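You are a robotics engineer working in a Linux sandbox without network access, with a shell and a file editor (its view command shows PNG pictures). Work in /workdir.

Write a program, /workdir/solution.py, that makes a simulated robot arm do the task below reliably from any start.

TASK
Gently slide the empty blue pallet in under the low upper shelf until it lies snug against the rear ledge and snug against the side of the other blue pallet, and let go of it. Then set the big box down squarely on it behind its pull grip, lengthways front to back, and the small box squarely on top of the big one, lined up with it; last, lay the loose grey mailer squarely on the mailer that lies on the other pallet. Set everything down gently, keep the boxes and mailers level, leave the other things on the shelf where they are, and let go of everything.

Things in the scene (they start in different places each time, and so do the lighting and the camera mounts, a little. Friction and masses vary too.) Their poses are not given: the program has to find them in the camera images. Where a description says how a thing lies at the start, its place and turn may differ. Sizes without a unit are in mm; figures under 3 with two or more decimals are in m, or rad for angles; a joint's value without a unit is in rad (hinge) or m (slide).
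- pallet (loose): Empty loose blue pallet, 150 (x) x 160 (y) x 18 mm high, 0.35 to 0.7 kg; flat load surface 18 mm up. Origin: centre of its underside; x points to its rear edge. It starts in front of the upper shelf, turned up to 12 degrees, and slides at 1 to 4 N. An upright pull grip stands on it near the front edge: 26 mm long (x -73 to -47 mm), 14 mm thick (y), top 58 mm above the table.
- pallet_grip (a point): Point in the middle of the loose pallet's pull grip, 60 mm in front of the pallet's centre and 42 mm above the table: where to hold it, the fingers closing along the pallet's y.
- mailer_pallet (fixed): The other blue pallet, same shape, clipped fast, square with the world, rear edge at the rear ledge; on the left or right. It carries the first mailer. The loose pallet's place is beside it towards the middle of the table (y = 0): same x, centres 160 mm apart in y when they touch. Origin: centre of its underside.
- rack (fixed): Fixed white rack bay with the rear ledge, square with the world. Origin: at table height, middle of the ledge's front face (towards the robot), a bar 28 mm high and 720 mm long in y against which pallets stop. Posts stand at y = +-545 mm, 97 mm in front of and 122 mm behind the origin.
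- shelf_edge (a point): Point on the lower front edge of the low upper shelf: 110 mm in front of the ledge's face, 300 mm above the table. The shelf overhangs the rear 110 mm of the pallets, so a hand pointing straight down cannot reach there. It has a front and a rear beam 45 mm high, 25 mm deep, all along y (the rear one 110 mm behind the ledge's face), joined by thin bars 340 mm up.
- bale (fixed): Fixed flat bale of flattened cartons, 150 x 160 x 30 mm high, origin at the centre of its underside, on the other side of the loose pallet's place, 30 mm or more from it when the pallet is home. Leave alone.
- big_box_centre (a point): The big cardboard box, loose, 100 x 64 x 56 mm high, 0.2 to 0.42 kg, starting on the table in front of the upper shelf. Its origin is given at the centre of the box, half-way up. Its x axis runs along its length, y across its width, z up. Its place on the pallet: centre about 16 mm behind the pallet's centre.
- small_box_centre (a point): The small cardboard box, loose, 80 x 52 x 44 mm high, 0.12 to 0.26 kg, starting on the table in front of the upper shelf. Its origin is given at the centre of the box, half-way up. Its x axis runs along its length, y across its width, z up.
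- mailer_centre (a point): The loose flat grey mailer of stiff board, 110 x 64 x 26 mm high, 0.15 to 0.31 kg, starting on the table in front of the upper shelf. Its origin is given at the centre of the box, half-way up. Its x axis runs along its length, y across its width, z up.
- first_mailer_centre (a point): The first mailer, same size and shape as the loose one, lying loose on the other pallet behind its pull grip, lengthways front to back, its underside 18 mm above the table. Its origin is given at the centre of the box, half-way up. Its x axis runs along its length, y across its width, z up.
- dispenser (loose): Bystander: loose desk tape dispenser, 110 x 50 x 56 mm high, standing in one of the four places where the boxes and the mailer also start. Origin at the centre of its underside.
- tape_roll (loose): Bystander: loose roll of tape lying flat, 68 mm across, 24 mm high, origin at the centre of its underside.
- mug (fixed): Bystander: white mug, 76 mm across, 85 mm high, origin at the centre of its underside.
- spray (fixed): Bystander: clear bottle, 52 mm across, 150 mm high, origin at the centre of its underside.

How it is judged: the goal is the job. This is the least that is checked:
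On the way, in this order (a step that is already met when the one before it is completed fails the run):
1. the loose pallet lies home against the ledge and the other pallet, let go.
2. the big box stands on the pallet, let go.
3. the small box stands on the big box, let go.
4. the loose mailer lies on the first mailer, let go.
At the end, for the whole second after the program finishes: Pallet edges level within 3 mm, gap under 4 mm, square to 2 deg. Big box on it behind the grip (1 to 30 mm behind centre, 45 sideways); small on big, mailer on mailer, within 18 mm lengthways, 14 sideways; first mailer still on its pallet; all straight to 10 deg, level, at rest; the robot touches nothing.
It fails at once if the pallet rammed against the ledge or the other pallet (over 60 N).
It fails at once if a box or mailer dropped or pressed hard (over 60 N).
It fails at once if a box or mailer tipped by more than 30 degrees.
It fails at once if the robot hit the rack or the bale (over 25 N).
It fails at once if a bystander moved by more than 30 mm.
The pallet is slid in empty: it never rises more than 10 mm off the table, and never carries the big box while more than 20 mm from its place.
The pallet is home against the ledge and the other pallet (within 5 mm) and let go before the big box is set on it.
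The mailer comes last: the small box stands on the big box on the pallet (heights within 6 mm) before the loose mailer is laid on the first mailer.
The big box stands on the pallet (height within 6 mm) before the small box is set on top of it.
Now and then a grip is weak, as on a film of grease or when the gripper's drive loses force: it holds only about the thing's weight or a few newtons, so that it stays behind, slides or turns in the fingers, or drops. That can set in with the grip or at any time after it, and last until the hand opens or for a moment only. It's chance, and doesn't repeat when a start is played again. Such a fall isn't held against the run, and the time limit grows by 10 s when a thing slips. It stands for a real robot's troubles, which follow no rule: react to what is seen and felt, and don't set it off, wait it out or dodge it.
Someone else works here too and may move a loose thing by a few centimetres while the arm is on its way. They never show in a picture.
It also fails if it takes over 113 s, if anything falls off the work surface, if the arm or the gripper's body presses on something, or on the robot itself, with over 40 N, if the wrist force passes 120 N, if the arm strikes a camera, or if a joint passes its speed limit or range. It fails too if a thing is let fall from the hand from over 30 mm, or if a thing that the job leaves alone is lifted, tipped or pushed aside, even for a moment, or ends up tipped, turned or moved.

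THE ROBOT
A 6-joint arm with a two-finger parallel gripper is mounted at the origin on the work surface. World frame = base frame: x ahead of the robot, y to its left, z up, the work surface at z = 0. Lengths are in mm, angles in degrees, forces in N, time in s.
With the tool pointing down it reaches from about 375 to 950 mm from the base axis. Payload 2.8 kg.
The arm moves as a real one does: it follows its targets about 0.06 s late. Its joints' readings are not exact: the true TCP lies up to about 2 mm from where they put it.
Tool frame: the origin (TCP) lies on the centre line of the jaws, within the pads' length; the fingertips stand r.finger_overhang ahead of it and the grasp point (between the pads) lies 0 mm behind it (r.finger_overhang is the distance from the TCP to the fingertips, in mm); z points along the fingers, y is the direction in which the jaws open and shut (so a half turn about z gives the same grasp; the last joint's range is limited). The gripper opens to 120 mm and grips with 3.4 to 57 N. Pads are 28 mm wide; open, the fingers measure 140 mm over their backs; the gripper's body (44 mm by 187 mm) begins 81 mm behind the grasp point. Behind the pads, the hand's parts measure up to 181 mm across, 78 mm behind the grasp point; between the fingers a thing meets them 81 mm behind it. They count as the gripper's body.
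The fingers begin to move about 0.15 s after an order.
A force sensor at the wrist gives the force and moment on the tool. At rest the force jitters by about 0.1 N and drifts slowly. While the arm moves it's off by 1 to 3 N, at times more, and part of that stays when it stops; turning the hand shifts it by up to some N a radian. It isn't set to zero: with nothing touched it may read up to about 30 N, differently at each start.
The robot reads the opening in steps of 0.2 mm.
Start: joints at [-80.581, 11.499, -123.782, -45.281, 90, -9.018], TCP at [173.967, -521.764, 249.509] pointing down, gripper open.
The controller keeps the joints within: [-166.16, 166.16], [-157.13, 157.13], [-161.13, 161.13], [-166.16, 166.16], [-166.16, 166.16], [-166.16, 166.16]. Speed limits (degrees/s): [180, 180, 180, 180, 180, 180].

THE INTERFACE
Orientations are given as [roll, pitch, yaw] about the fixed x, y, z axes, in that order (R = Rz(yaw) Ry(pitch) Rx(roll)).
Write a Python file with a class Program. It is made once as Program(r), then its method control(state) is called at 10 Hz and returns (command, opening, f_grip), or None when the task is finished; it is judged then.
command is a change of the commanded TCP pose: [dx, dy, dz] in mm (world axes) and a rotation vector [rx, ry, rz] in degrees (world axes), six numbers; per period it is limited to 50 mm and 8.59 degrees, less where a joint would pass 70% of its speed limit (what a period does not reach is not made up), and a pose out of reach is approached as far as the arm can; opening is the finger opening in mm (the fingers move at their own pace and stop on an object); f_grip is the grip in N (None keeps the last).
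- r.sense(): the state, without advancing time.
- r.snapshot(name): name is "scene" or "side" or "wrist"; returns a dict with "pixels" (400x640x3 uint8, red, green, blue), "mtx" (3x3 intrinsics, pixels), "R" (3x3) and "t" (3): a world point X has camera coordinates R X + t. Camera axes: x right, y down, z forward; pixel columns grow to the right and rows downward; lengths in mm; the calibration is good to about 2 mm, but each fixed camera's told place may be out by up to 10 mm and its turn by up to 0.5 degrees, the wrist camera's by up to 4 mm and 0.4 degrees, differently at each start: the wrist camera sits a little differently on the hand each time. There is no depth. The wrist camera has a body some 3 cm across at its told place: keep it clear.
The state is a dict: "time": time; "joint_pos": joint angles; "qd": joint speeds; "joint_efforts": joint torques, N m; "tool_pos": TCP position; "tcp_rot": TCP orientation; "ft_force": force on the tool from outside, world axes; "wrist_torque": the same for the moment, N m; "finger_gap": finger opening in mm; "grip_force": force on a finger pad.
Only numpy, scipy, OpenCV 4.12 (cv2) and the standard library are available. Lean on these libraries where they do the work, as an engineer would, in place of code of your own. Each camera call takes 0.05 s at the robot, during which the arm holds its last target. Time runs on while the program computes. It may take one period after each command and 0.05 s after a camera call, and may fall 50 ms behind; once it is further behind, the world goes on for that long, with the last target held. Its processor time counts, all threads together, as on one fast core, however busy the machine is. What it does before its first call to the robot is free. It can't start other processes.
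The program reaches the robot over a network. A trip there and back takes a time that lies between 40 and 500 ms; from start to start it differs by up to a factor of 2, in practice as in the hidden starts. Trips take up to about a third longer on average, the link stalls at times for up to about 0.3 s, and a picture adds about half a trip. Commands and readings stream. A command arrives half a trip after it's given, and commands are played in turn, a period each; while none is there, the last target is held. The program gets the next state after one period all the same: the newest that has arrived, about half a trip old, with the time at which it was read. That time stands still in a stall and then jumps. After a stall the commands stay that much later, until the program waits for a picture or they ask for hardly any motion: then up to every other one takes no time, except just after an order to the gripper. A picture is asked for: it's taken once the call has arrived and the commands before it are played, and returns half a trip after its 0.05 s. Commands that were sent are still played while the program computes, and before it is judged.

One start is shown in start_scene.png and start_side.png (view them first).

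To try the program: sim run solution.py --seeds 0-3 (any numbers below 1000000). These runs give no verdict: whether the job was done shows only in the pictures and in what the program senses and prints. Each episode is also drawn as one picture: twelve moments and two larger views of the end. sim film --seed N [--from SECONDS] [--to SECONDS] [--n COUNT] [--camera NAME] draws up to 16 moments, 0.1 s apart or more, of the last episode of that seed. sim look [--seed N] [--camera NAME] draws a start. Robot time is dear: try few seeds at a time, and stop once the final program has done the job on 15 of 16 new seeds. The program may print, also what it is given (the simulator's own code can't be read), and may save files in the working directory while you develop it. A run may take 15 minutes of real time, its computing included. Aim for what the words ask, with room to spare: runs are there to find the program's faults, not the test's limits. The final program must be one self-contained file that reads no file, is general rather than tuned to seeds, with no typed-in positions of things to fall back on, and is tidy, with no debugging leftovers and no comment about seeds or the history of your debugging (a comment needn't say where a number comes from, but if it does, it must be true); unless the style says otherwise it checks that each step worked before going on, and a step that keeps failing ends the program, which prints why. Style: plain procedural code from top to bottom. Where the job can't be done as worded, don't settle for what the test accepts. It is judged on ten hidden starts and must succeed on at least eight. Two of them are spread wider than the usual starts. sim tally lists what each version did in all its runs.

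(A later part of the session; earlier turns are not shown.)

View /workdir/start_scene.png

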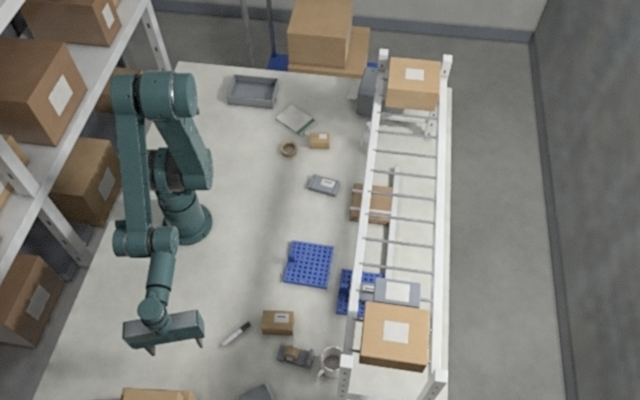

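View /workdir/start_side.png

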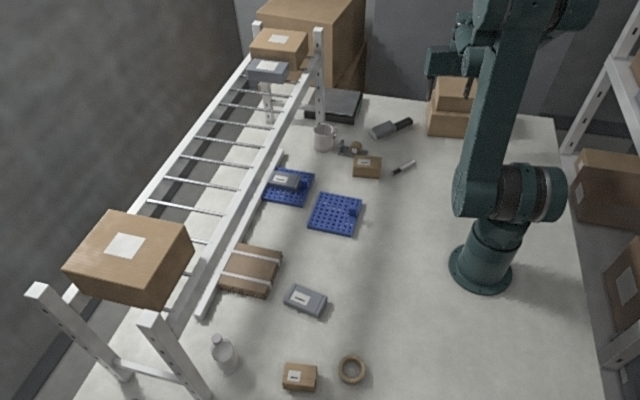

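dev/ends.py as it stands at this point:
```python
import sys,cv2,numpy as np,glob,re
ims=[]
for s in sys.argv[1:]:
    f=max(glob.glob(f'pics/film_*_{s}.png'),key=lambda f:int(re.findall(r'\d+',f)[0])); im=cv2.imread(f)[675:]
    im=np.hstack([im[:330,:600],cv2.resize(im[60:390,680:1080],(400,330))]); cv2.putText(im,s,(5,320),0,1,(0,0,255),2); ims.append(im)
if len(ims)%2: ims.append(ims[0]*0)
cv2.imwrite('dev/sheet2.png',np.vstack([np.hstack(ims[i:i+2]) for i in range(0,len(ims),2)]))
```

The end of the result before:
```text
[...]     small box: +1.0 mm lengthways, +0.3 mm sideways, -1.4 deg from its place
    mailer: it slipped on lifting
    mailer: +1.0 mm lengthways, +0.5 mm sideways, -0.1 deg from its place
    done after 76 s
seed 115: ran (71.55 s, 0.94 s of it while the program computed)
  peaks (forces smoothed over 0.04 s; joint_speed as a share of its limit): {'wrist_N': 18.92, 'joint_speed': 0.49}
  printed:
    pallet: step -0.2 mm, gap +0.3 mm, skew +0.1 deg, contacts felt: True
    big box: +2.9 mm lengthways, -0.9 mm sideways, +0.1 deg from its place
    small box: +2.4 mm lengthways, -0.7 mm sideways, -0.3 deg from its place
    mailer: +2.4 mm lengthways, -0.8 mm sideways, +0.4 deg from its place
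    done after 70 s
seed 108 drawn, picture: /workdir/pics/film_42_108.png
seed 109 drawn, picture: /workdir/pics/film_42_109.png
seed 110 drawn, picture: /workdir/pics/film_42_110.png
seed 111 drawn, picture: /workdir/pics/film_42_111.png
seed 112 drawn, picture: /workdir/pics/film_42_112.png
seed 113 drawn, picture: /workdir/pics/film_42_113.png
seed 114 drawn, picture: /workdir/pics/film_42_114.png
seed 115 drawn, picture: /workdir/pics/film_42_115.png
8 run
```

```bash
cd /workdir && python3 dev/ends.py 108 109 110 111 112 113 114 115; sim tally | tail -30
```

View /workdir/dev/sheet2.png

```bash
cd /workdir && cat solution.py | head -450
```

```bash
cd /workdir && tail -n +451 solution.py
```

```text
version 1, dev/p0.py: 1 runs, on seeds 1; peak wrist force 0 N, highest fall 0 mm, largest shift of a thing to be left alone 0 mm
version 2, dev/p1.py: 1 runs, on seeds 1; peak wrist force 2 N, highest fall 0 mm, largest shift of a thing to be left alone 0 mm
version 3, dev/p2.py: 5 runs, on seeds 6,9,12,20,23; peak wrist force 3 N, highest fall 0 mm, largest shift of a thing to be left alone 0 mm
version 4, dev/run.py: 1 runs, on seeds 1; peak wrist force 5 N, highest fall 0 mm, largest shift of a thing to be left alone 0 mm
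version 5, dev/run.py: 1 runs, on seeds 1; peak wrist force 23 N, highest fall 0 mm, largest shift of a thing to be left alone 0 mm
version 6, dev/run.py: 4 runs, on seeds 2-5; peak wrist force 31 N, highest fall 0 mm, largest shift of a thing to be left alone 0 mm
version 7, dev/run.py: 4 runs, on seeds 5-8; peak wrist force 21 N, highest fall 0 mm, largest shift of a thing to be left alone 0 mm
version 8, dev/run.py: 6 runs, on seeds 6-11; peak wrist force 21 N, highest fall 0 mm, largest shift of a thing to be left alone 0 mm
version 9, dev/inj_12.py: 1 runs, on seeds 12; peak wrist force 20 N, highest fall 51 mm, largest shift of a thing to be left alone 0 mm
version 10, dev/inj_13.py: 1 runs, on seeds 13; peak wrist force 21 N, highest fall 6 mm, largest shift of a thing to be left alone 0 mm
version 11, dev/inj_14.py: 1 runs, on seeds 14; peak wrist force 21 N, highest fall 11 mm, largest shift of a thing to be left alone 0 mm
version 12, solution.py as it stands: 16 runs, on seeds 100-115; peak wrist force 22 N, highest fall 0 mm, largest shift of a thing to be left alone 0 mm
```

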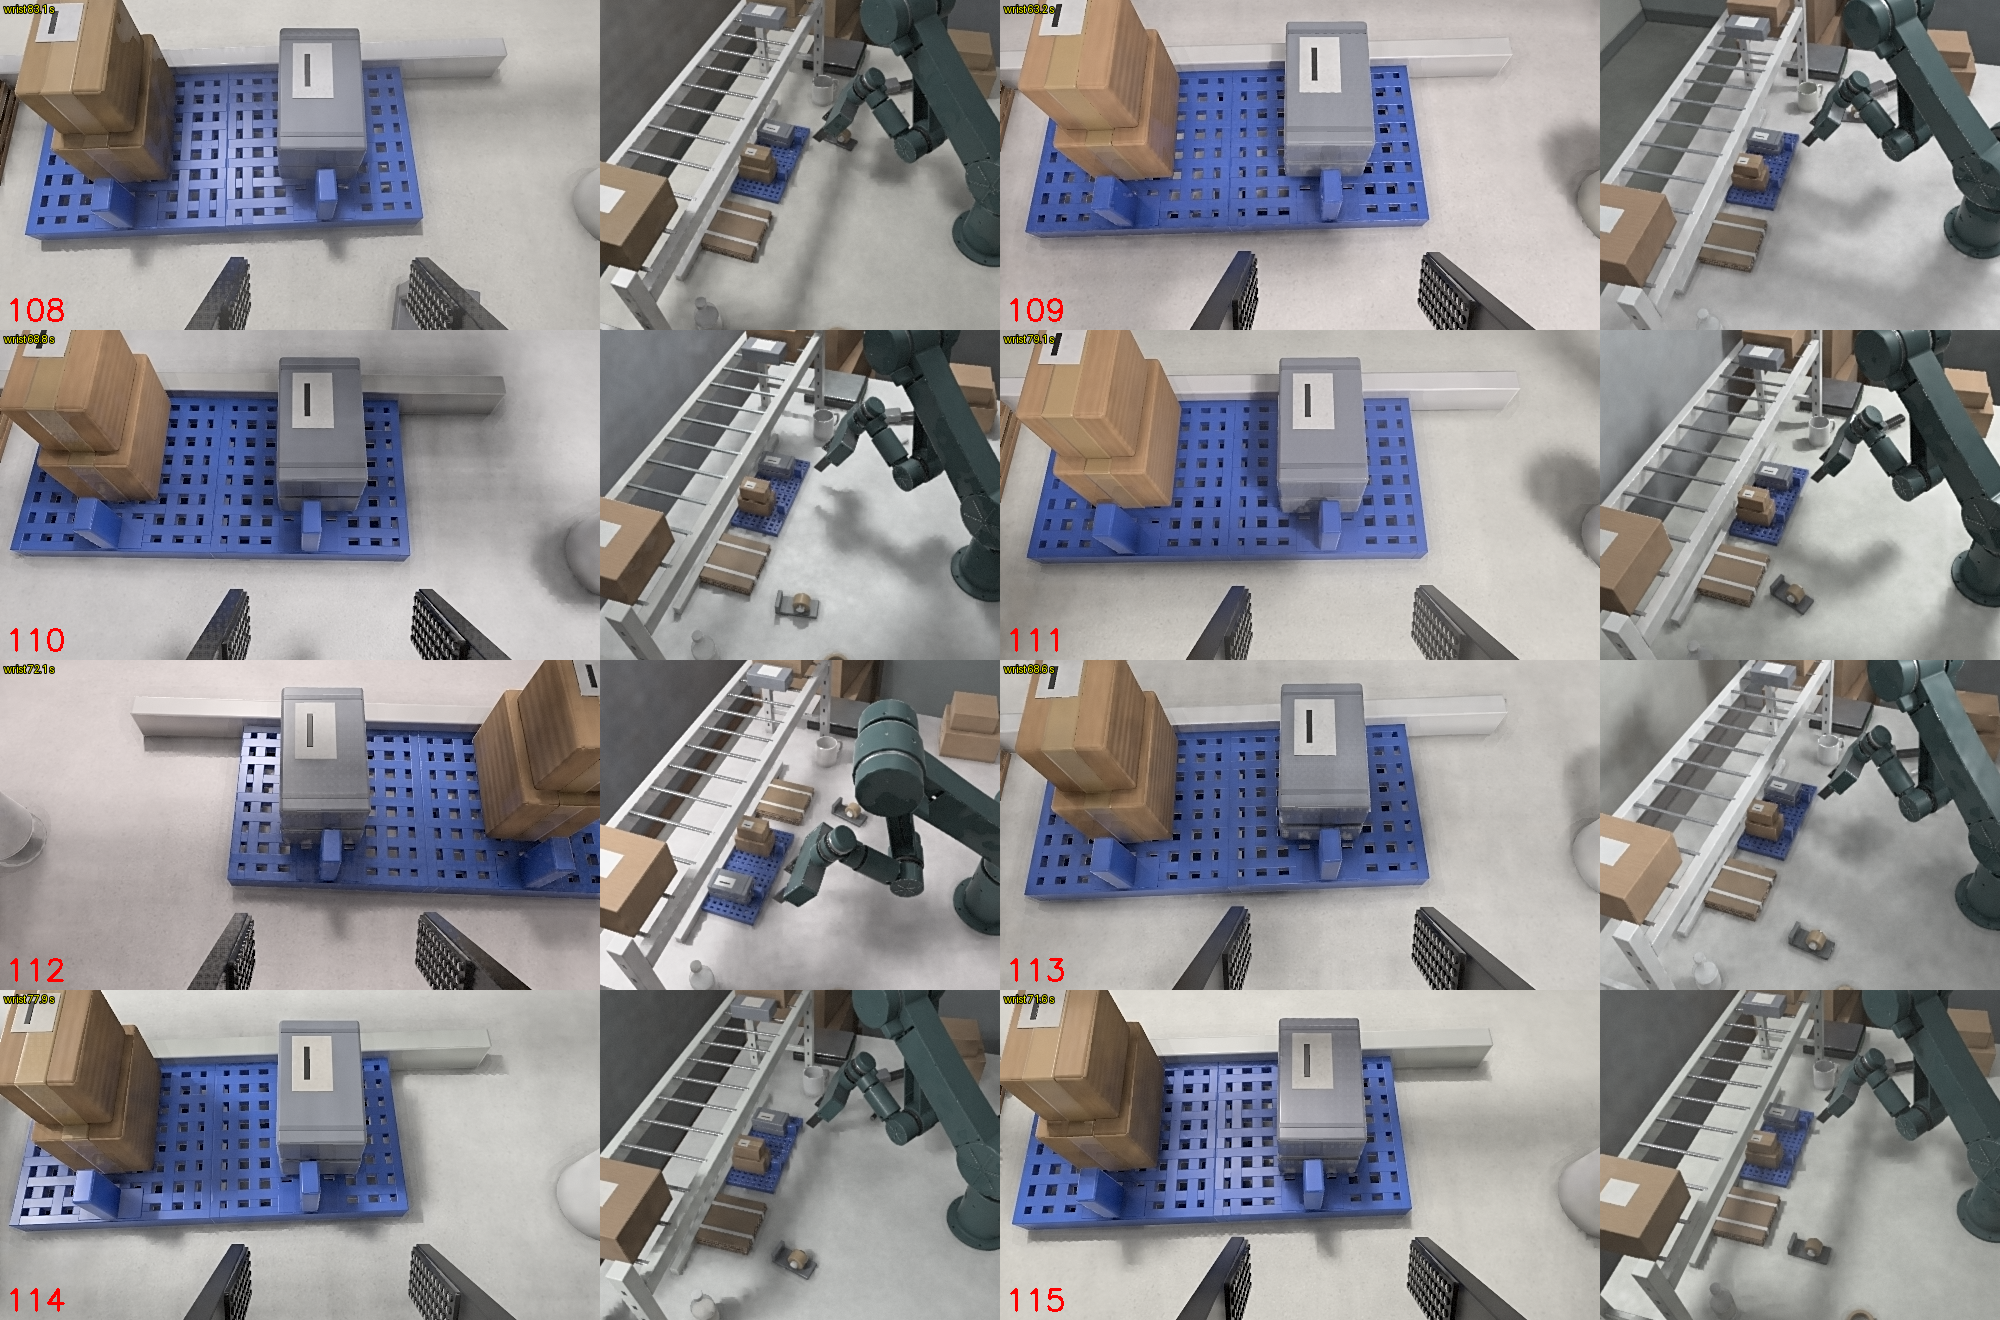

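```text
"""Slide the empty pallet home under the shelf, stack the boxes on it and the mailer on the mailer.

Everything is found with the wrist camera, by fitting models to the picture's edges; contacts are
found by feel. The job is a generator that yields one command per control period.
Lengths are in mm, angles in degrees, forces in N.
"""
from collections import namedtuple
from itertools import product
from types import SimpleNamespace

import cv2
import numpy as np
from scipy.optimize import least_squares
from scipy.spatial.transform import Rotation

cv2.setNumThreads(1)

# ---------------------------------------------------------------- the things
# A thing's pose is [x, y, z, yaw, pitch, roll] of the centre of its underside.
# label and bar are printed rectangles on the top face: (x, y, length, width).
Thing = namedtuple("Thing", "name size colour label bar")
PALLET = Thing("pallet", (150, 160, 18), "blue", None, None)
BIG_BOX = Thing("big box", (100, 64, 56), "brown", (12, 6, 45, 30), (12, 10.5, 27, 3.6))
SMALL_BOX = Thing("small box", (80, 52, 44), "brown", (12, 6, 30, 26), (12, 9.9, 18, 3.1))
MAILER = Thing("mailer", (110, 64, 26), "grey", (12, 6, 50, 30), (12, 10.5, 30, 3.6))

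GRIP_POINT = (-60, 0, 42)   # the pull grip, in the pallet's frame
GRIP_WIDTH = 14
BOX_SETBACK = 16            # the big box's centre behind the pallet's centre
SHELF_OVERHANG = 110        # the shelf's edge in front of the ledge
SHELF_HEIGHT = 300

# ------------------------------------------------------------------ the robot
# A hand pose is [x, y, z, yaw, tilt]: tilt leans the fingers forward from straight down.
PERIOD = 0.1
START = np.array([173.967, -521.764, 249.509, -71.563, 0])
SHOULDER_HEIGHT, SIDE_OFFSET, UPPER_ARM, FOREARM, WRIST_LINK, HAND = 329.9, 86.2, 419.3, 369.0, 200.0, 229.1
CAMERA = np.array([70.7, -14.7, -151.0])   # in the tool frame
WRIST_RADIUS = 33
SHELF_TILTS = (32, 30)      # tilts at which the wrist stays clear of the shelf
LOW_TILTS = (24, 16, 8, 0)  # for parcels too near the robot for those
PALLET_TILTS = (12, 8, 5, 0)
TRAVEL_Z = 105              # the empty hand's height between things
UNDER_SHELF_Z = 103         # the highest the TCP goes under the shelf
CARRY_Z = 70                # a carried parcel's underside: above the grips and the other things
PALLET_FORCE, PARCEL_FORCE = 15, 21
NUDGE_FORCE = 9             # so light that the pads slide before the pallet presses hard on the ledge
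PALLET_PLAY, PARCEL_PLAY = 36, 15   # how much wider than the thing the fingers open
TRIES = 5


class Retry(Exception):
    """A step went wrong in a way that another try may put right."""


class GiveUp(Exception):
    """The job cannot be finished."""


# -------------------------------------------------------------------- vision
def turn(pose):
    return Rotation.from_euler("ZYX", pose[3:6], degrees=True).as_matrix()


def to_world(pose, points):
    return np.asarray(points, float) @ turn(pose).T + pose[:3]


def corners(thing):
    length, width, height = thing.size
    return np.array(list(product((-length / 2, length / 2), (-width / 2, width / 2), (0, height))))


def project(view, points):
    pixels = (points - view.eye) @ view.lens.T
    return pixels[:, :2] / np.maximum(pixels[:, 2:], 1)


def hide(view, mask, points, margin):
    """Clear the outline of a convex body, and a margin in pixels, from a mask."""
    hull = cv2.convexHull(np.round(project(view, points)).astype(np.int32))
    cv2.fillConvexPoly(mask, hull, 0)
    cv2.polylines(mask, [hull], True, 0, 2 * margin)


def make_view(shot, mount, gap):
    """Colour channels and geometry of a wrist picture, with the hand masked out."""
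    red, _, blue = cv2.split(cv2.GaussianBlur(shot["pixels"].astype(np.float32), (0, 0), 0.7))
    axes = shot["R"].T @ mount.turn
    tcp = -shot["R"].T @ shot["t"] - axes @ mount.place
    view = SimpleNamespace(
        eye=tcp + axes @ (mount.place + mount.correction), lens=shot["mtx"] @ shot["R"], tcp=tcp, axes=axes,
        red=red, blue=blue, warmth=200 * (red - blue) / (red + blue + 20), free=np.ones(red.shape, np.uint8))
    parts = [product((-22, 22), (-94, 94), (-130, -83))]
    for side in (-1, 1):
        parts.append(product((-14, 14), side * (gap / 2 + np.array([3, 10])), (-78, 11)))
        parts.append(product((-18, 18), side * (gap / 2 + np.array([3, 31])), (-83, -73)))
    for part in parts:
        hide(view, view.free, np.array(list(part)) @ axes.T + tcp, 5)
    return view


def at_commanded_pose(arm, view):
    """The view as if the hand stood exactly where it was sent, for measuring what it holds."""
    change = arm.rotation.as_matrix() @ view.axes.T
    return SimpleNamespace(**{**vars(view), "eye": arm.hand[:3] + change @ (view.eye - view.tcp),
                              "lens": view.lens @ change.T})


def sample(image, pixels):
    pixels = pixels.astype(np.float32)
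    return cv2.remap(image, pixels[..., 0], pixels[..., 1], cv2.INTER_LINEAR)


def from_above(view, image, centre, axes, reach, spacing):
    """Resample an image on a grid about a centre, along two axes; also gives the map from grid to world."""
    count = (2 * np.asarray(reach) / spacing).astype(int) + 1
    to_plane = np.c_[axes * spacing, centre - axes @ (count - 1) * spacing / 2]
    warp = view.lens @ (to_plane - np.outer(view.eye, [0, 0, 1]))
    return cv2.warpPerspective(image, warp, tuple(count), flags=cv2.INTER_LINEAR | cv2.WARP_INVERSE_MAP), to_plane


def templates(thing, spacing):
    """What a thing looks like from above: a pallet's rim, or a parcel's label and (for glare) its bar alone.

    Each comes with the place of its middle on the thing."""
    def picture(middle, extent, patches):
        nx, ny = (round(side / 2 / spacing) for side in extent)
        x, y = np.meshgrid(middle[0] + np.arange(-nx, nx + 1) * spacing,
                           middle[1] + np.arange(-ny, ny + 1) * spacing)
        return sum(shade * np.clip((dx / 2 - abs(x - cx)) / spacing + 0.5, 0, 1)
                   * np.clip((dy / 2 - abs(y - cy)) / spacing + 0.5, 0, 1)
                   for shade, (cx, cy, dx, dy) in patches).astype(np.float32), np.array(middle)

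    size = np.array(thing.size[:2])
    if thing is PALLET:
        image, middle = picture((0, 0), size + 18, [(-1, (0, 0, *(size + 30))), (2, (0, 0, *size)),
                                                    (-1, (0, 0, *(size - 36)))])
        return [(image / abs(image).sum(), middle)]
    return [picture((0, 0), size - 6, [(1, thing.label), (-1.1, thing.bar)]),
            picture(thing.label[:2], np.array(thing.label[2:]) - 6, [(-1, thing.bar)])]


def label_channel(view, thing):
    """The channel in which the label stands out most from the parcel."""
    return view.blue if thing.colour == "brown" else view.red


def candidates(view, thing, centre, reach, yaws, count, pitch=0):
    """The best few rough poses within reach (x, y) of a centre, by template matching."""
    if thing is PALLET:
        spacing, method = 3.0, cv2.TM_CCORR
        blue = cv2.morphologyEx((view.warmth < -32).astype(np.uint8), cv2.MORPH_CLOSE, np.ones((5, 5)))
        image = (2 * blue.astype(np.float32) - 1) * view.free
    else:
        spacing, method, image = 2.0, cv2.TM_CCOEFF_NORMED, label_channel(view, thing)
    centre, reach = np.array(centre[:3], float), np.array(reach)
    patterns = templates(thing, spacing)
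    found = [[] for _ in patterns]
    for yaw in yaws:
        axes = turn([0, 0, 0, yaw, pitch, 0])
        up = axes[:, 2] * thing.size[2]
        span = abs(axes[:2, :2]) @ reach + np.array(thing.size[:2]) / 2 + 10
        top, to_plane = from_above(view, image, centre + up, axes[:, :2], span, spacing)
        for (pattern, middle), peaks in zip(patterns, found):
            scores = cv2.matchTemplate(top, pattern, method)
            for _ in range(count + 4):
                _, score, _, peak = cv2.minMaxLoc(scores)
                cv2.circle(scores, peak, 15, -1, -1)
                place = to_plane @ np.r_[peak + (np.array(pattern.shape[::-1]) - 1) / 2 - middle / spacing, 1] - up
                if score > 0.3 and np.all(abs(place - centre)[:2] <= reach + spacing):
                    peaks.append((score, np.r_[place, yaw, pitch, 0]))
    poses = []
    for peaks in found:
        kept = []
        for _, pose in sorted(peaks, key=lambda entry: -entry[0]):
            if (len(kept) < count and all(np.linalg.norm((pose - other)[:2]) > 25 for other in kept)
                    and has_colour(view, thing, pose)):
                kept.append(pose)
        poses += kept
    return poses


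def model_edges(view, thing, pose):
    """Points on the outline (kind 0), label (1) and bar (2), each with its direction, a point inside and its kind."""
    rounding = 0.5 if thing is PALLET else 3.0
    middle = np.array([0, 0, thing.size[2] / 2])
    box = corners(thing) - rounding * np.sign(corners(thing) - middle)
    eye = turn(pose).T @ (view.eye - pose[:3])
    facing = np.c_[eye < box[0], eye > box[-1]]
    edges = []
    for i, axis in product(range(8), range(3)):
        ends = [i >> 2 & 1, i >> 1 & 1, i & 1]
        if not ends[axis] and sum(facing[k, ends[k]] for k in range(3) if k != axis) == 1:
            start, end = box[i], box[i + (4 >> axis)]
            outward = np.cross(end - start, start - eye)
            outward *= rounding * np.sign(outward @ (start - middle)) / np.linalg.norm(outward)
            edges.append((start + outward, end + outward, middle, 0))
    for kind, rectangle in ((1, thing.label), (2, thing.bar)):
        if rectangle:
            middle = np.r_[rectangle[:2], thing.size[2]]
            ring = middle + np.array([[1, 1, 0], [-1, 1, 0], [-1, -1, 0], [1, -1, 0]]) * np.r_[rectangle[2:], 0] / 2
            edges += [(ring[k - 1], ring[k], middle, kind) for k in range(4)]
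    rows = []
    for start, end, inner, kind in edges:
        length = np.linalg.norm(end - start)
        for along in np.linspace(3, length - 3, int(length / (3 if kind else 5))) if length > 8 else ():
            direction = (end - start) / length
            rows.append(np.r_[start + along * direction, direction, inner, kind])
    rows = np.array(rows)
    return rows[:, :3], rows[:, 3:6], rows[:, 6:9], rows[:, 9].astype(int)


def fit(view, thing, pose, free=(0, 1, 3), blockers=()):
    """Refine the free entries of a pose on the picture's edges; also gives the share of edges that agree."""
    pose, free = np.array(pose, float), list(free)
    mask = view.free.copy()
    for other, other_pose in blockers:
        hide(view, mask, to_world(other_pose, corners(other)), 3)
    points, directions, inner, kinds = model_edges(view, thing, pose)
    outline = {"blue": np.minimum(-view.warmth, 55), "brown": view.warmth, "grey": -3 * view.warmth}[thing.colour]
    channels = (outline, label_channel(view, thing), -label_channel(view, thing))
    weights = np.where(kinds > 0, 1.0, np.where(points[:, 2] > 4, 0.5, 0.15))   # shadows blur the lower edges
    for reach in (7, 4, 2.5):
        pixels = project(view, to_world(pose, points))
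        tangents = project(view, to_world(pose, points + directions)) - pixels
        normals = tangents[:, ::-1] * [1, -1] / np.linalg.norm(tangents, axis=1, keepdims=True)
        normals *= np.sign(np.sum(normals * (pixels - project(view, to_world(pose, inner))), axis=1))[:, None]
        steps = np.arange(-reach - 0.5, reach + 0.6, 0.25)
        lines = pixels[:, None] + normals[:, None] * steps[:, None]
        profiles = np.choose(kinds[:, None], [sample(channel, lines) for channel in channels])
        fall, steps = profiles[:, :-4] - profiles[:, 4:], steps[2:-2]
        if thing.colour == "grey":   # bluer than the table but not than a pallet; in glare, as light as its label
            fall[kinds < 2] = np.maximum(fall, -0.7 * fall)[kinds < 2]
        best = np.argmax(fall * np.exp(-0.5 * (steps / reach) ** 2), axis=1)
        near = abs(steps - steps[best, None]) <= 1
        mass = near * np.maximum(fall, 0) ** 2 + 1e-9
        targets = pixels + normals * (mass @ steps / mass.sum(axis=1))[:, None]
        seen = sample(mask, lines).min(axis=1) > 0
        use = seen & (fall[np.arange(len(best)), best] > 3)
        if use.sum() < 20:
            return pose, 0.0

        def misfit(values):
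            pose[free] = values
            return np.sum((project(view, to_world(pose, points)) - targets) * normals, axis=1)

        result = least_squares(lambda values: (weights * misfit(values))[use], pose[free],
                               loss="cauchy", f_scale=0.5, max_nfev=8)
        agree = use & (abs(misfit(result.x)) < np.where(kinds == 0, 2.0, 1.0))
    shares = [agree[kinds == kind].sum() / max(seen[kinds == kind].sum(), 0.5 * np.sum(kinds == kind))
              for kind in np.unique(kinds)]
    return pose, np.average(shares, weights=(2, 3, 1)[:len(shares)])


def has_colour(view, thing, pose):
    """Whether the plain part of a parcel's top is brown or grey, as it should be."""
    spots = [(x, y, thing.size[2]) for x in range(-24, 25, 8) for y in (-14, -20)]
    warmth = np.median(sample(view.warmth, project(view, to_world(pose, spots))[None]))
    return {"blue": True, "brown": warmth > 6, "grey": -30 < warmth < 8}[thing.colour]


def find(view, thing, centre, reach, yaws, blockers=(), guesses=()):
    """The best-fitting level pose of a thing near a centre and its quality, or (None, 0)."""
    best = None, 0.0
    for rough in [*candidates(view, thing, centre, reach, yaws, 2), *guesses]:
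        pose, quality = fit(view, thing, rough, blockers=blockers)
        if quality > max(best[1], 0.65) and has_colour(view, thing, pose):
            best = pose, quality
        if best[1] > 0.9:
            break
    return best


def find_near(view, thing, pose, blockers=()):
    """A thing's pose, given that it is within a few centimetres of where it was; None if it isn't."""
    return find(view, thing, pose, (50, 50), pose[3] + np.arange(-24, 25, 4), blockers, [pose])[0]


def offset(pose, target):
    """How far a pose is from a target: lengthways, sideways, in height and in yaw (modulo a half turn)."""
    return np.r_[turn(target).T @ (pose - target)[:3], (pose[3] - target[3] + 90) % 180 - 90]


# -------------------------------------------------------------------- motion
def hand_rotation(hand):
    return Rotation.from_euler("xyz", [180, -hand[4], hand[3]], degrees=True)


def joint_angles(hand):
    """Joints 1 to 4 and (roughly) joint 6 for a hand pose, and joint 4's distance from the base axis."""
    axis = hand_rotation(hand).as_matrix()[:, 2]
    wrist = hand[:3] - HAND * axis
    base = np.arctan2(wrist[1], wrist[0]) - np.arcsin(min(1, SIDE_OFFSET / np.hypot(*wrist[:2])))
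    outward = np.array([np.cos(base), np.sin(base), 0])
    lean = np.arctan2(axis @ outward, -axis[2])
    out = wrist @ outward - WRIST_LINK * np.cos(lean)
    up = wrist[2] - WRIST_LINK * np.sin(lean) - SHOULDER_HEIGHT
    elbow = np.arccos(np.clip((out**2 + up**2 - UPPER_ARM**2 - FOREARM**2) / (2 * UPPER_ARM * FOREARM), -1, 1))
    shoulder = np.arctan2(out, up) - np.arctan2(FOREARM * np.sin(elbow), UPPER_ARM + FOREARM * np.cos(elbow))
    angles = np.degrees([base, shoulder, -elbow, np.pi / 2 - lean - shoulder - elbow, base])
    return angles - [0, 0, 0, 0, hand[3]], out


def within_joint_range(hand):
    angles, out = joint_angles(hand)
    return angles[2] > -159 and angles[3] > -163 and abs(angles[4]) < 155 and out > 125


def clears_shelf(cell, hand):
    """Whether the camera and the wrist keep their distance from the shelf at a hand pose."""
    bodies = [(CAMERA, 27)] + [((0, 0, -back), WRIST_RADIUS + 10) for back in range(150, 260, 20)]
    for centre, radius in bodies:
        x, _, z = hand[:3] + hand_rotation(hand).apply(centre)
        if np.hypot(max(cell.ledge - SHELF_OVERHANG - x, 0), max(SHELF_HEIGHT - z, 0)) < radius:
            return False
    return True


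def command(arm, hand):
    """Send one period's command, towards a hand pose, and watch for the grip letting go."""
    rotation = hand_rotation(hand)
    change = np.r_[hand[:3] - arm.hand[:3], (rotation * arm.rotation.inv()).as_rotvec(degrees=True)]
    arm.hand, arm.rotation = np.array(hand, float), rotation
    yield change
    spread = arm.state["finger_gap"] - arm.held_width
    if arm.held_width and (spread < -6 or (arm.held_width == GRIP_WIDTH and spread > 4)):
        arm.held_width, arm.lost_at = 0, arm.state["tool_pos"].copy()
        for share in (0.6, 0.25):
            yield from command(arm, arm.hand + share * np.r_[change[:3], 0, 0])
        raise Retry("it left the fingers" if spread < 0 else "it turned in the fingers")


def plan(start, waypoints, speed, stretch):
    """One hand pose per period through the waypoints, with smooth, slightly overlapping legs."""
    legs = np.diff([start, *waypoints], axis=0)
    lengths = np.linalg.norm(legs[:, :3], axis=1)
    times = stretch * np.max([1.57 * lengths / speed, np.sqrt(2 * lengths / speed),
                              abs(legs[:, 3:]).max(axis=1) / 45, np.full(len(legs), 0.15)], axis=0)
    starts = np.r_[0, np.cumsum(times[:-1] - 0.3 * np.minimum(times[:-1], times[1:]))]
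    end = starts[-1] + times[-1]
    clock = np.linspace(0, end, int(np.ceil(end / PERIOD)) + 1)
    return start + (1 - np.cos(np.pi * np.clip((clock[:, None] - starts) / times, 0, 1))) / 2 @ legs


def move(arm, *waypoints, speed=400, max_force=None):
    """Move through hand poses, slowly enough for the joints; with max_force, back out on a bump."""
    path = plan(arm.hand, waypoints, speed, 1.0)
    fastest = abs(np.diff([joint_angles(hand)[0] for hand in path], axis=0)).max() / PERIOD
    if fastest > 105:
        path = plan(arm.hand, waypoints, speed, fastest / 105)
    start_force = arm.state["ft_force"].copy()
    for hand in path[1:]:
        yield from command(arm, hand)
        if max_force and np.linalg.norm(arm.state["ft_force"] - start_force) > max_force:
            yield from move(arm, path[0], speed=speed)
            raise Retry("the hand bumped into something")


def settle(arm):
    """Wait until the arm has played its commands and come to rest."""
    for _ in range(15):
        before = arm.state
        yield from command(arm, arm.hand)
        if (arm.state["time"] > before["time"] and np.linalg.norm(arm.state["tool_pos"] - arm.hand[:3]) < 3.5
                and np.linalg.norm(arm.state["tool_pos"] - before["tool_pos"]) < 0.4):
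            return


def creep(arm, direction, distance, force, ease):
    """Edge along a direction, for a distance at most; tells whether it pushed back with the given force.

    The command never leads the reading by more than a few millimetres, whatever the network does,
    and ends `ease` short of the last reading."""
    yield from settle(arm)
    direction, start = np.array(direction) / np.linalg.norm(direction), arm.hand.copy()
    zero, sent = arm.state["ft_force"].copy(), 0.0
    for _ in range(int(2 * distance) + 15):
        reached = (arm.state["tool_pos"] - start[:3]) @ direction
        felt = (zero - arm.state["ft_force"]) @ direction > force
        if felt or reached > distance:
            break
        sent = max(sent, min(sent + 0.7, reached + 4.5))
        yield from command(arm, start + np.r_[direction, 0, 0] * sent)
    yield from command(arm, start + np.r_[direction, 0, 0] * min(sent, reached - ease))
    return felt


def close_on(arm, width, force):
    """Close the fingers and check that they hold something of the given width."""
    arm.opening, arm.force = 0, force
    start = arm.state["finger_gap"]
    for _ in range(20):
        before = arm.state
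        yield from command(arm, arm.hand)
        gap = arm.state["finger_gap"]
        if arm.state["time"] > before["time"] and gap < start - 3 and abs(gap - before["finger_gap"]) < 0.3:
            break
    if abs(gap - width) > 4:
        yield from open_to(arm, start)
        raise Retry(f"the fingers closed to {gap:.0f} mm, not {width} mm")
    arm.held_width = width


def open_to(arm, opening):
    arm.held_width, arm.opening = 0, opening
    for _ in range(15):
        if arm.state["finger_gap"] > opening - 4:
            return
        yield from command(arm, arm.hand)


def look(arm):
    """Take a wrist picture once the arm has reached its commanded pose."""
    yield from command(arm, arm.hand)
    shot = arm.robot.snapshot("wrist")
    arm.state = arm.robot.sense()
    view = make_view(shot, arm.mount, arm.state["finger_gap"])
    if np.linalg.norm(view.tcp - arm.hand[:3]) > 6:
        yield from settle(arm)
        if np.linalg.norm(arm.state["tool_pos"] - arm.hand[:3]) > 4:
            # Motion that the controller cut short is not made up: go on from where the arm is.
            _, pitch, yaw = arm.state["tcp_rot"]
            arm.hand = np.r_[arm.state["tool_pos"], yaw, -pitch]
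            arm.rotation = Rotation.from_euler("xyz", arm.state["tcp_rot"], degrees=True)
    return view


def shifted(hand, forward=0.0, z=None):
    """A hand pose moved along its heading and, if z is given, to that height."""
    yaw = np.radians(hand[3])
    return np.r_[hand[:2] + forward * np.array([np.cos(yaw), np.sin(yaw)]), hand[2] if z is None else z, hand[3:]]


def way_out(arm, cell):
    """Waypoints that bring the hand up and out from under the shelf, to travelling height."""
    hand, points = arm.hand, []
    depth = hand[0] - cell.front
    if depth > 1:
        points.append(shifted(hand, z=min(UNDER_SHELF_Z, hand[2] + 60)))
        hand = shifted(points[0], -depth / max(np.cos(np.radians(hand[3])), 0.5))
        points.append(hand)
    return points + [shifted(hand, z=max(hand[2], TRAVEL_Z))]


def way_across(start, end):
    """Waypoints between two hand poses that keep off the robot's base and the far-out bystanders."""
    points = []
    for near, far in ((start, end), (end, start)):
        if abs(near[1]) > 300 and abs(far[1] - near[1]) > 150 and near[0] < far[0]:
```

```text
            share = (abs(near[1]) - 270) / abs(far[1] - near[1])
            points.append(np.r_[near[0], (near + min(share, 0.7) * (far - near))[1:]])
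    if start[1] * end[1] < 0 and min(start[0], end[0]) < 500:
        middle = start + (end - start) * start[1] / (start[1] - end[1])
        if middle[0] < 500 and min(abs(start[1]), abs(end[1])) > 80:
            points.append(np.r_[500, middle[1:]])
    return sorted(points, key=lambda point: abs(point[1] - start[1])) + [end]


def travel(arm, cell, hand):
    """Bring the empty hand to a pose, over the things on the table."""
    if np.linalg.norm((hand - arm.hand)[:2]) < 15 and abs(hand[3] - arm.hand[3]) < 8:
        yield from move(arm, hand)
        return
    out = way_out(arm, cell)
    over = shifted(hand, z=max(hand[2], TRAVEL_Z))
    while over[0] < cell.front and not within_joint_range(over):
        over[0] += 10
    if hand[0] > cell.front:
        over[0] = cell.front
        way_in = [shifted(over, z=hand[2]), hand]
    else:
        way_in = [hand]
    yield from move(arm, *out, *way_across(out[-1], over), *way_in)


# ------------------------------------------------------------- finding things
def survey(arm, cell):
    """Look over the table for the parcels, then under the shelf for the two pallets."""
    arm.opening = 0
    seen = {}
    for number, y in enumerate((-330, 330, 200, -200, -460, 460)):
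        if number >= 2 and len(seen) == 3:
            break
        yield from move(arm, [410, y, 300, 0, 6], speed=480)
        view = yield from look(arm)
        for thing in (BIG_BOX, SMALL_BOX, MAILER):
            if seen.get(thing, 0) < 0.9:
                yaws = np.arange(-40, 41, 8) if number < 2 else np.arange(-88, 89, 8)
                pose, quality = find(view, thing, (470, y, 0), (160, 300), yaws)
                if quality > max(seen.get(thing, 0), 0.7):
                    seen[thing], cell.poses[thing] = quality, pose
    if len(seen) < 3:
        raise GiveUp("not every parcel can be seen on the table")

    for y in (0, 90, -90):
        yield from move(arm, [465, y, 250, 0, 18], speed=480)
        view = yield from look(arm)
        rough = candidates(view, PALLET, (570, 0, 0), (190, 270), np.arange(-16, 17, 4), 5)
        pallets = [fit(view, PALLET, pose) for pose in rough]
        pallets = [pose for pose, quality in sorted(pallets, key=lambda entry: -entry[1]) if quality > 0.55]
        pallets = pallets[:1] + [pose for pose in pallets if np.linalg.norm((pose - pallets[0])[:2]) > 140][:1]
        if len(pallets) == 2:
            cell.poses[PALLET], fixed = sorted(pallets, key=lambda pose: pose[0])
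            cell.first_mailer = np.r_[fixed[0] + BOX_SETBACK, fixed[1], PALLET.size[2], 0, 0, 0]
            see_fixed(cell, view, fixed, [(PALLET, cell.poses[PALLET])])
            return
    raise GiveUp("the two pallets cannot be seen")


def see_fixed(cell, view, rough, blockers):
    """Measure the first mailer and the fixed pallet under it; gives the pallet's pose as seen."""
    first = find_near(view, MAILER, cell.first_mailer)
    if first is not None:
        cell.first_mailer = first
    fixed, quality = fit(view, PALLET, rough, blockers=blockers + [(MAILER, cell.first_mailer)])
    fixed = fixed if quality > 0.6 else rough
    set_home(cell, fixed)
    return fixed


def set_home(cell, fixed):
    """Work out the ledge and the loose pallet's place from the fixed pallet's pose."""
    cell.fixed = np.r_[fixed[:2], 0, 0, 0, 0]
    cell.side = np.sign(fixed[1])
    cell.home = cell.fixed - [0, cell.side * PALLET.size[1], 0, 0, 0, 0]
    cell.ledge = fixed[0] + PALLET.size[0] / 2
    cell.front = cell.ledge - SHELF_OVERHANG - 90   # up to this x the hand is free to rise


def levels_near(cell, thing, pose):
    """The heights of the surfaces on which a thing may lie about there."""
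    if thing is PALLET:
        return (0,)
    return (0, 18, 30, 44, 74) if pose[0] > cell.ledge - 260 else (0, 26, 44, 56)


def is_twin(cell, thing, pose):
    """Whether a pose is that of the fixed pallet or the first mailer, not of the loose one."""
    twin = {PALLET: cell.fixed, MAILER: cell.first_mailer}.get(thing)
    return twin is not None and np.all(abs(pose - twin)[:3] < (28, 28, 20))


def seat(cell, view, thing, rough):
    """Fit a thing that may lie level on any surface, or lean on something; also gives the quality."""
    top = to_world(rough, [(0, 0, thing.size[2])])[0]
    starts = []
    for level in levels_near(cell, thing, rough):
        along_ray = (top - view.eye) * (level - rough[2]) / (top - view.eye)[2]
        starts.append(rough + np.r_[along_ray, 0, 0, 0])
    pose, quality = max((fit(view, thing, start * [1, 1, 1, 1, 0, 0]) for start in starts), key=lambda f: f[1])
    if thing is not PALLET and quality < 0.85:
        for start in [rough, *starts] if rough[4:].any() else [pose]:
            leaning, leaning_quality = fit(view, thing, fit(view, thing, start, range(6))[0], range(6))
            if leaning_quality > max(quality + 0.12, 0.7) and to_world(leaning, corners(thing))[:, 2].min() > -8:
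                return leaning, leaning_quality
    return pose, quality


def recover(arm, cell, thing):
    """Search for a thing that is not where it was last seen; gives the view that shows it."""
    last = cell.poses[thing]
    if thing is PALLET:
        height, searches = 0, [(0, np.arange(-60, 61, 4))]
    else:
        height, searches = max(last[2], 20), [(0, np.arange(-180, 180, 10)), (22, np.arange(-40, 41, 10)),
                                              (-22, np.arange(-40, 41, 10))]
    for aside, z in ((0, 160), (110, 200), (-110, 200), (-last[1] / 2, 260)):
        x, tilt = np.clip(last[0] - 60, 470, cell.front - 15), np.interp(last[0], (480, 640), (10, 30))
        yield from travel(arm, cell, np.array([x, last[1] + aside, z, 0, tilt]))
        view = yield from look(arm)
        for pitch, yaws in searches:
            rough = candidates(view, thing, (*last[:2], height + abs(pitch)), (150, 170), yaws, 2, pitch)
            fits = [(pose, quality) for pose, quality in (seat(cell, view, thing, pose) for pose in rough)
                    if quality > 0.72 and has_colour(view, thing, pose) and not is_twin(cell, thing, pose)]
            if fits:
                cell.poses[thing] = max(fits, key=lambda entry: entry[1])[0]
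                return view
    raise GiveUp(f"the {thing.name} cannot be found lying face up")


def see_again(cell, view, thing):
    """Update a thing's pose from a close picture; tells whether it was there."""
    last = cell.poses[thing]
    blockers = [(PALLET, cell.fixed)] if thing is PALLET else []
    level = np.r_[last[:4], 0, 0]
    pose, quality = find(view, thing, level, (50, 50), last[3] + np.arange(-24, 25, 4), blockers, [level])
    if thing is not PALLET and (quality < 0.8 or last[4:].any()):
        pose, quality = seat(cell, view, thing, last if pose is None or last[4:].any() else pose)
    if quality < 0.65 or not has_colour(view, thing, pose) or is_twin(cell, thing, pose):
        return False
    cell.poses[thing] = pose
    return True


# ------------------------------------------------------------------ grasping
def grasp_height(thing):
    """The TCP's height above a parcel's underside: mid-height, or as low as the fingertips allow."""
    return 28 if thing is BIG_BOX else 20.5


def grasp_poses(cell, thing, pose):
    """The hand pose that grips a thing, and the one just short of it from which it is checked."""
    yaw = (pose[3] + 90) % 180 - 90
    if thing is PALLET:
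        point, tilts, back = to_world(pose, [GRIP_POINT])[0], PALLET_TILTS, 45
    else:
        point, tilts, back = to_world(pose, [(0, 0, grasp_height(thing))])[0], SHELF_TILTS + LOW_TILTS, 70
    for tilt in tilts:
        grasp = np.r_[point, yaw, tilt]
        ready = shifted(grasp, -back * np.sin(np.radians(tilt)), point[2] + back * np.cos(np.radians(tilt)))
        if thing is not PALLET and ready[0] > cell.front + 35:
            ready = shifted(grasp, -110, UNDER_SHELF_Z)
        lifted = grasp if thing is PALLET else shifted(grasp, z=UNDER_SHELF_Z)
        if all(within_joint_range(hand) and clears_shelf(cell, hand) for hand in (grasp, ready, lifted)):
            return grasp, ready
    raise GiveUp(f"the {thing.name} lies out of the hand's reach")


def grasp_thing(arm, cell, thing):
    """Go to a thing, see that it is still there, and close the fingers on it."""
    width, play = (GRIP_WIDTH, PALLET_PLAY) if thing is PALLET else (thing.size[1], PARCEL_PLAY)
    for _ in range(TRIES):
        expected = cell.poses[thing]
        arm.opening = max(arm.opening, width + play) if arm.hand[0] > cell.front else width + play
        yield from travel(arm, cell, grasp_poses(cell, thing, expected)[1])
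        arm.opening = width + play
        if not see_again(cell, (yield from look(arm)), thing):
            yield from recover(arm, cell, thing)
        elif np.all(abs(offset(cell.poses[thing], expected)) < (10, 10, 8, 6)):
            break
    else:
        raise GiveUp(f"the {thing.name} is never where it was last seen")
    pose = cell.poses[thing]
    grasp, ready = grasp_poses(cell, thing, pose)
    above = shifted(grasp, -(ready[2] - grasp[2]) * np.tan(np.radians(grasp[4])), ready[2])
    yield from move(arm, ready, above, grasp, speed=130, max_force=15)
    yield from close_on(arm, width, PALLET_FORCE if thing is PALLET else PARCEL_FORCE)
    along = turn([0, 0, 0, grasp[3], 0, 0]).T @ (pose[:3] - grasp[:3])
    arm.in_hand = np.r_[along[0], 0, along[2], pose[3] - grasp[3], pose[4], 0]


def held_pose(arm):
    """The held thing's pose in the world."""
    return np.r_[to_world(np.r_[arm.hand[:4], 0, 0], [arm.in_hand[:3]])[0], arm.in_hand[3:] + [arm.hand[3], 0, 0]]


def hand_for(arm, pose):
    """The hand pose that puts the held thing at a pose (x, y, z, yaw)."""
    return np.r_[pose[:3] - turn([0, 0, 0, pose[3], 0, 0]) @ arm.in_hand[:3], pose[3], arm.hand[4]]


def note_held(arm, pose):
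    """Record where the held thing was seen in the hand."""
    along = turn([0, 0, 0, arm.hand[3], 0, 0]).T @ (pose[:3] - arm.hand[:3])
    arm.in_hand = np.r_[along[0], 0, along[2], arm.in_hand[3], pose[4], 0]


# ---------------------------------------------------------------- the pallet
def calibrate(arm, cell):
    """Correct the camera's place with the gripped pallet, which is centred in the jaws and flat on the table."""
    view = at_commanded_pose(arm, (yield from look(arm)))
    pose, quality = fit(view, PALLET, fit(view, PALLET, held_pose(arm))[0], (0, 1, 2, 3))
    across = arm.rotation.as_matrix()[:, 1]
    error = across * (across @ (to_world(pose, [GRIP_POINT])[0] - arm.hand[:3])) + [0, 0, pose[2]]
    if quality > 0.8 and np.linalg.norm(error) < 7:
        arm.mount.correction = -arm.rotation.inv().apply(error)
        note_held(arm, pose - np.r_[error, 0, 0, 0])
        set_home(cell, cell.fixed - np.r_[error[:2], 0, 0, 0, 0])


def slide_home(arm, cell):
    """Slide the gripped pallet into its slot, then by feel to the other pallet and the ledge."""
    pose = held_pose(arm)
    lane = cell.home[1] - cell.side * 14
    mouth = cell.home[0] - PALLET.size[0] - 12   # where it passes in front of the other pallet and the bale
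    if pose[0] < mouth + 60:
        rear = to_world(pose, corners(PALLET))[:, 0].max()
        clear = pose[:4] - [max(rear - PALLET.size[0] / 2 - mouth, 0), 0, 0, 0]
        yield from move(arm, hand_for(arm, clear), hand_for(arm, [mouth, lane, 0, 0]), speed=110, max_force=25)
        view = at_commanded_pose(arm, (yield from look(arm)))
        seen = find_near(view, PALLET, held_pose(arm), [(PALLET, cell.fixed)])
        if seen is None or np.any(abs(offset(seen, held_pose(arm))) > (7, 6, 5, 4)):
            raise Retry("it slipped in the fingers")
        note_held(arm, seen)
        if not clears_shelf(cell, hand_for(arm, cell.home[:4]) + [0, 0, 60, 0, 0]):
            raise Retry("moved to where it can be gripped for the shelf")
        yield from move(arm, hand_for(arm, [cell.home[0] - 25, lane, 0, 0]), speed=110, max_force=25)
    yield from move(arm, hand_for(arm, cell.home[:4] - [6, cell.side * 4.5, 0, 0]), speed=60, max_force=25)
    at_side = yield from creep(arm, (0, cell.side, 0), 11, 5, ease=1.5)
    arm.force = NUDGE_FORCE
    at_ledge = yield from creep(arm, (1, 0.2 * cell.side, 0), 13, 7, ease=-3)
    return at_side and at_ledge


def seam(cell, loose, fixed):
    """The step, the gap and the skew between the two pallets' facing front corners."""
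    corner = np.array([[-PALLET.size[0] / 2, cell.side * PALLET.size[1] / 2, 0]])
    step, across, _ = (to_world(fixed, corner * [1, -1, 1]) - to_world(loose, corner))[0]
    return step, across * cell.side, loose[3] - fixed[3]


def pallet_is_home(arm, cell, felt):
    """Look down on the seam between the pallets; the test is stricter if the contacts were not felt."""
    above = np.array([cell.home[0] - 88, cell.home[1] + cell.side * PALLET.size[1] / 2, 98, 0, max(PALLET_TILTS)])
    yield from move(arm, shifted(arm.hand, z=above[2]), above, speed=300)
    view = yield from look(arm)
    if not see_again(cell, view, PALLET):
        return False
    pose = cell.poses[PALLET]
    step, gap, skew = seam(cell, pose, see_fixed(cell, view, cell.fixed, [(PALLET, pose)]))
    print(f"pallet: step {step:+.1f} mm, gap {gap:+.1f} mm, skew {skew:+.1f} deg, contacts felt: {felt}")
    if abs(step) > (2.0 if felt else 1.3) or gap > (2.0 if felt else 1.3) or abs(skew) > 1.2:
        return False
    cell.home[:2] = pose[:2]
    return True


def pallet_stayed(cell, view, box_pose):
    """Whether the pallet still lies home, judged from in front of the shelf, past the big box."""
    hidden = [(BIG_BOX, box_pose), (MAILER, cell.first_mailer)]
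    loose, quality = fit(view, PALLET, cell.home, blockers=hidden + [(PALLET, cell.fixed)])
    fixed, fixed_quality = fit(view, PALLET, cell.fixed, (0, 1), hidden + [(PALLET, loose)])
    step, across = ((fixed if fixed_quality > 0.9 else cell.fixed) - loose)[:2]
    tolerance = 2.6 if fixed_quality > 0.9 else 5
    return quality > 0.45 and abs(step) < tolerance and across * cell.side - PALLET.size[1] < 4


def place_pallet(arm, cell):
    for _ in range(TRIES):
        felt = None
        try:
            yield from grasp_thing(arm, cell, PALLET)
            if not arm.mount.correction.any():
                yield from calibrate(arm, cell)
            felt = yield from slide_home(arm, cell)
        except Retry as trouble:
            print(f"pallet: {trouble}")
        if arm.opening == 0:
            cell.poses[PALLET] = held_pose(arm)
            yield from open_to(arm, GRIP_WIDTH + PALLET_PLAY)
        if felt is not None and (yield from pallet_is_home(arm, cell, felt)):
            return
    raise GiveUp("the pallet does not go home")


# --------------------------------------------------------------- the parcels
def label_pixels(view, thing, pose):
    x, y, length, width = thing.label
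    return project(view, to_world(pose, list(product((x - length / 2, x + length / 2),
                                                     (y - width / 2, y + width / 2), [thing.size[2]]))))


def see_grip(arm, thing):
    """Note how the parcel sits in the closed hand before it is lifted."""
    view = at_commanded_pose(arm, (yield from look(arm)))
    pose, quality = fit(view, thing, held_pose(arm))
    if quality > 0.6:
        note_held(arm, pose)
    arm.label_at = label_pixels(view, thing, fit(view, thing, pose, (0, 1, 2, 3, 4))[0])
    arm.grip_known = True


def hang(arm, thing):
    """How far the held parcel's lowest corner is below the TCP."""
    return arm.hand[2] - to_world(held_pose(arm), corners(thing))[:, 2].min()


def ways_to_slip(arm, view, thing):
    """Starting poses for finding the held parcel: unmoved, slid, and turned about the pads."""
    expected = held_pose(arm)
    yield expected
    for drop in (0, 10, 20):
        yield from candidates(view, thing, expected[:3] - [0, 0, drop], (50, 50), [expected[3]], 1, expected[4])
    for pitch, drop in product((10, -10, 20, -20, 30, -30), (0, 7, 14)):
        start = expected + [0, 0, 0, 0, pitch, 0]
        start[:3] = arm.hand[:3] + turn(start) @ turn(expected).T @ (expected[:3] - arm.hand[:3]) - [0, 0, drop]
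        yield start


def still_held(arm, view, thing):
    """See how the parcel sits in the hand now; tells whether it is still level and has not slid."""
    view = at_commanded_pose(arm, view)
    best, best_quality = None, 0.6
    for start in ways_to_slip(arm, view, thing):
        pose, quality = fit(view, thing, start, (0, 1, 2, 3, 4))
        if quality > best_quality and np.linalg.norm(pose[:3] - arm.hand[:3]) < 75:
            best, best_quality = pose, quality
        if best_quality > 0.8:
            break
    arm.grip_known = best is not None
    if best is None:
        return False
    pixels = label_pixels(view, thing, best)
    if abs(pixels - arm.label_at).max() > 2:
        note_held(arm, best)
        arm.label_at = pixels
    return abs(arm.in_hand[0]) < 7 and hang(arm, thing) < grasp_height(thing) + 4 and abs(arm.in_hand[4]) < 4.5


def set_down(arm, cell, thing, level):
    """Lower the parcel by feel onto a surface at the given height, and let go."""
    touch = level + hang(arm, thing)
    floor = level + 18   # any lower and the fingertips would meet the surface
    doubt = 3.5 + 0.3 * abs(arm.in_hand[4]) if arm.grip_known else 30
    yield from move(arm, shifted(arm.hand, z=min(arm.hand[2], max(touch, floor) + doubt)), speed=130, max_force=12)
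    yield from creep(arm, (0, 0, -1), max(arm.hand[2] - floor, 1), 4, ease=0)
    cell.poses[thing] = np.r_[held_pose(arm)[:2], level, held_pose(arm)[3], 0, 0]
    yield from open_to(arm, thing.size[1] + PARCEL_PLAY)


def park(arm, cell, thing):
    """Set the parcel down, square, in the lane that the pallet has left free."""
    spot = shifted(hand_for(arm, [cell.home[0] - PALLET.size[0] - 5, cell.home[1], 0, 0]), z=UNDER_SHELF_Z)
    out = way_out(arm, cell)[:-1] or [shifted(arm.hand, z=UNDER_SHELF_Z)]
    yield from move(arm, *out, *way_across(out[-1], spot), speed=300)
    still_held(arm, (yield from look(arm)), thing)
    yield from set_down(arm, cell, thing, 0)


def target_for(cell, thing):
    """Where a parcel belongs, going by where its support was last seen."""
    if thing is BIG_BOX:
        return cell.home + [BOX_SETBACK, 0, PALLET.size[2], 0, 0, 0]
    support, pose = (BIG_BOX, cell.poses[BIG_BOX]) if thing is SMALL_BOX else (MAILER, cell.first_mailer)
    target = np.r_[pose[:2], pose[2] + support.size[2], (pose[3] + 90) % 180 - 90, 0, 0]
    if thing is MAILER:   # keep its front end clear of the other pallet's grip
        target[0] = max(target[0], cell.fixed[0] + 13)
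    return target


def in_place(cell, thing):
    pose = cell.poses[thing]
    return np.all(abs(offset(pose, target_for(cell, thing))) < (7, 6, 3, 4)) and not pose[4:].any()


def check_support(cell, view, thing, held):
    """Look again at what the parcel is to stand on; tells whether that is in order."""
    if thing is BIG_BOX:
        return pallet_stayed(cell, view, held)
    blockers = [(thing, held)]
    if thing is SMALL_BOX:
        pose = find_near(view, BIG_BOX, cell.poses[BIG_BOX], blockers)
        if pose is not None:
            cell.poses[BIG_BOX] = pose
        return pose is not None and np.all(abs(offset(pose, target_for(cell, BIG_BOX))) < (10, 15, 3, 6))
    pose = find_near(view, MAILER, cell.first_mailer, blockers)
    if pose is not None:
        cell.first_mailer = pose
    return pose is not None


def carry_in(arm, cell, thing):
    """Take the gripped parcel to its place and set it down; False if its support is not in order."""
    leaning = cell.poses[thing][4:].any()
    height = min(UNDER_SHELF_Z, max(CARRY_Z, target_for(cell, thing)[2] + 8) + grasp_height(thing))
    yield from see_grip(arm, thing)
    if arm.state["grip_force"] < PARCEL_FORCE / 2:
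        yield from open_to(arm, thing.size[1] + PARCEL_PLAY)
        raise Retry("the grip is weak")
    yield from move(arm, shifted(arm.hand, z=height), speed=200)
    if not still_held(arm, (yield from look(arm)), thing) and not leaning:
        yield from set_down(arm, cell, thing, cell.poses[thing][2])
        raise Retry("it slipped on lifting")
    if leaning or arm.hand[4] < min(SHELF_TILTS):
        raise Retry("it needs another grip to go under the shelf")

    out = way_out(arm, cell)[:-1]
    outside = shifted(hand_for(arm, target_for(cell, thing)[:4]), -140, height)
    yield from move(arm, *out, *way_across(out[-1] if out else arm.hand, outside), speed=300)
    view = yield from look(arm)
    if not still_held(arm, view, thing):
        raise Retry("it slipped on the way")
    if not check_support(cell, view, thing, held_pose(arm)):
        yield from park(arm, cell, thing)
        return False

    target = target_for(cell, thing)
    over = shifted(hand_for(arm, target[:4]), z=height)
    yield from move(arm, shifted(over, -115), over, speed=200, max_force=15)
    still_held(arm, (yield from look(arm)), thing)
    corrected = shifted(hand_for(arm, target[:4]), z=height)
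    if not arm.grip_known or not clears_shelf(cell, corrected):
        raise Retry("it slipped under the shelf")
    if np.linalg.norm(corrected - over) > 1:
        yield from move(arm, corrected, speed=100)
    yield from set_down(arm, cell, thing, target[2])
    return True


def place_parcel(arm, cell, thing):
    """Bring a parcel to its place and see that it lies there; False if its support is not in order."""
    if in_place(cell, thing):
        return True
    for _ in range(TRIES + 1):
        arm.lost_at, view = None, None
        try:
            if arm.held_width:
                yield from park(arm, cell, thing)
            yield from grasp_thing(arm, cell, thing)
            if not (yield from carry_in(arm, cell, thing)):
                return False
            out = way_out(arm, cell)
            yield from move(arm, *out[:-1], shifted(out[-1], -15, max(TRAVEL_Z, cell.poses[thing][2] + 75)), speed=300)
            view = yield from look(arm)
        except Retry as trouble:
            print(f"{thing.name}: {trouble}")
            if arm.lost_at is None:
                continue
            cell.poses[thing] = np.r_[arm.lost_at[:2], 0, 0, 0, 0]
            yield from open_to(arm, thing.size[1] + PARCEL_PLAY)
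        if view is None or not see_again(cell, view, thing):
            view = yield from recover(arm, cell, thing)
        error = offset(cell.poses[thing], target_for(cell, thing))
        print(f"{thing.name}: {error[0]:+.1f} mm lengthways, {error[1]:+.1f} mm sideways, "
              f"{error[3]:+.1f} deg from its place")
        if in_place(cell, thing):
            return thing is not BIG_BOX or pallet_stayed(cell, view, cell.poses[thing])
    raise GiveUp(f"the {thing.name} does not get to its place")


# ------------------------------------------------------------------- the job
def job(arm):
    """The steps in order. `cell` holds what has been seen of the work cell, `arm` the robot's side."""
    cell = SimpleNamespace(poses={})
    try:
        yield from survey(arm, cell)
        order, step, setbacks = (PALLET, BIG_BOX, SMALL_BOX, MAILER), 0, 0
        while step < len(order):
            if order[step] is PALLET:
                yield from place_pallet(arm, cell)
            elif not (yield from place_parcel(arm, cell, order[step])):
                setbacks += 1
                print(f"{order[step].name}: what it goes on is not where it should be")
                if setbacks > 2:
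                    raise GiveUp(f"what the {order[step].name} goes on is not in its place")
                if order[step] is not MAILER:
                    step -= 1
                continue
            step += 1
        print(f"done after {arm.state['time']:.0f} s")
    except GiveUp as reason:
        print(f"stopped: {reason}")


class Program:
    def __init__(self, r):
        shot, state = r.snapshot("wrist"), r.sense()
        axes = Rotation.from_euler("xyz", state["tcp_rot"], degrees=True).as_matrix()
        mount = SimpleNamespace(place=axes.T @ (-shot["R"].T @ shot["t"] - state["tool_pos"]),
                                turn=shot["R"] @ axes, correction=np.zeros(3))
        self.arm = SimpleNamespace(
            robot=r, state=state, mount=mount, hand=START, rotation=hand_rotation(START), opening=120,
            force=PARCEL_FORCE, held_width=0, in_hand=None, label_at=None, grip_known=False, lost_at=None)
        self.commands = job(self.arm)

    def control(self, state):
        self.arm.state = state
        change = next(self.commands, None)
        return None if change is None else (change, self.arm.opening, self.arm.force)
```

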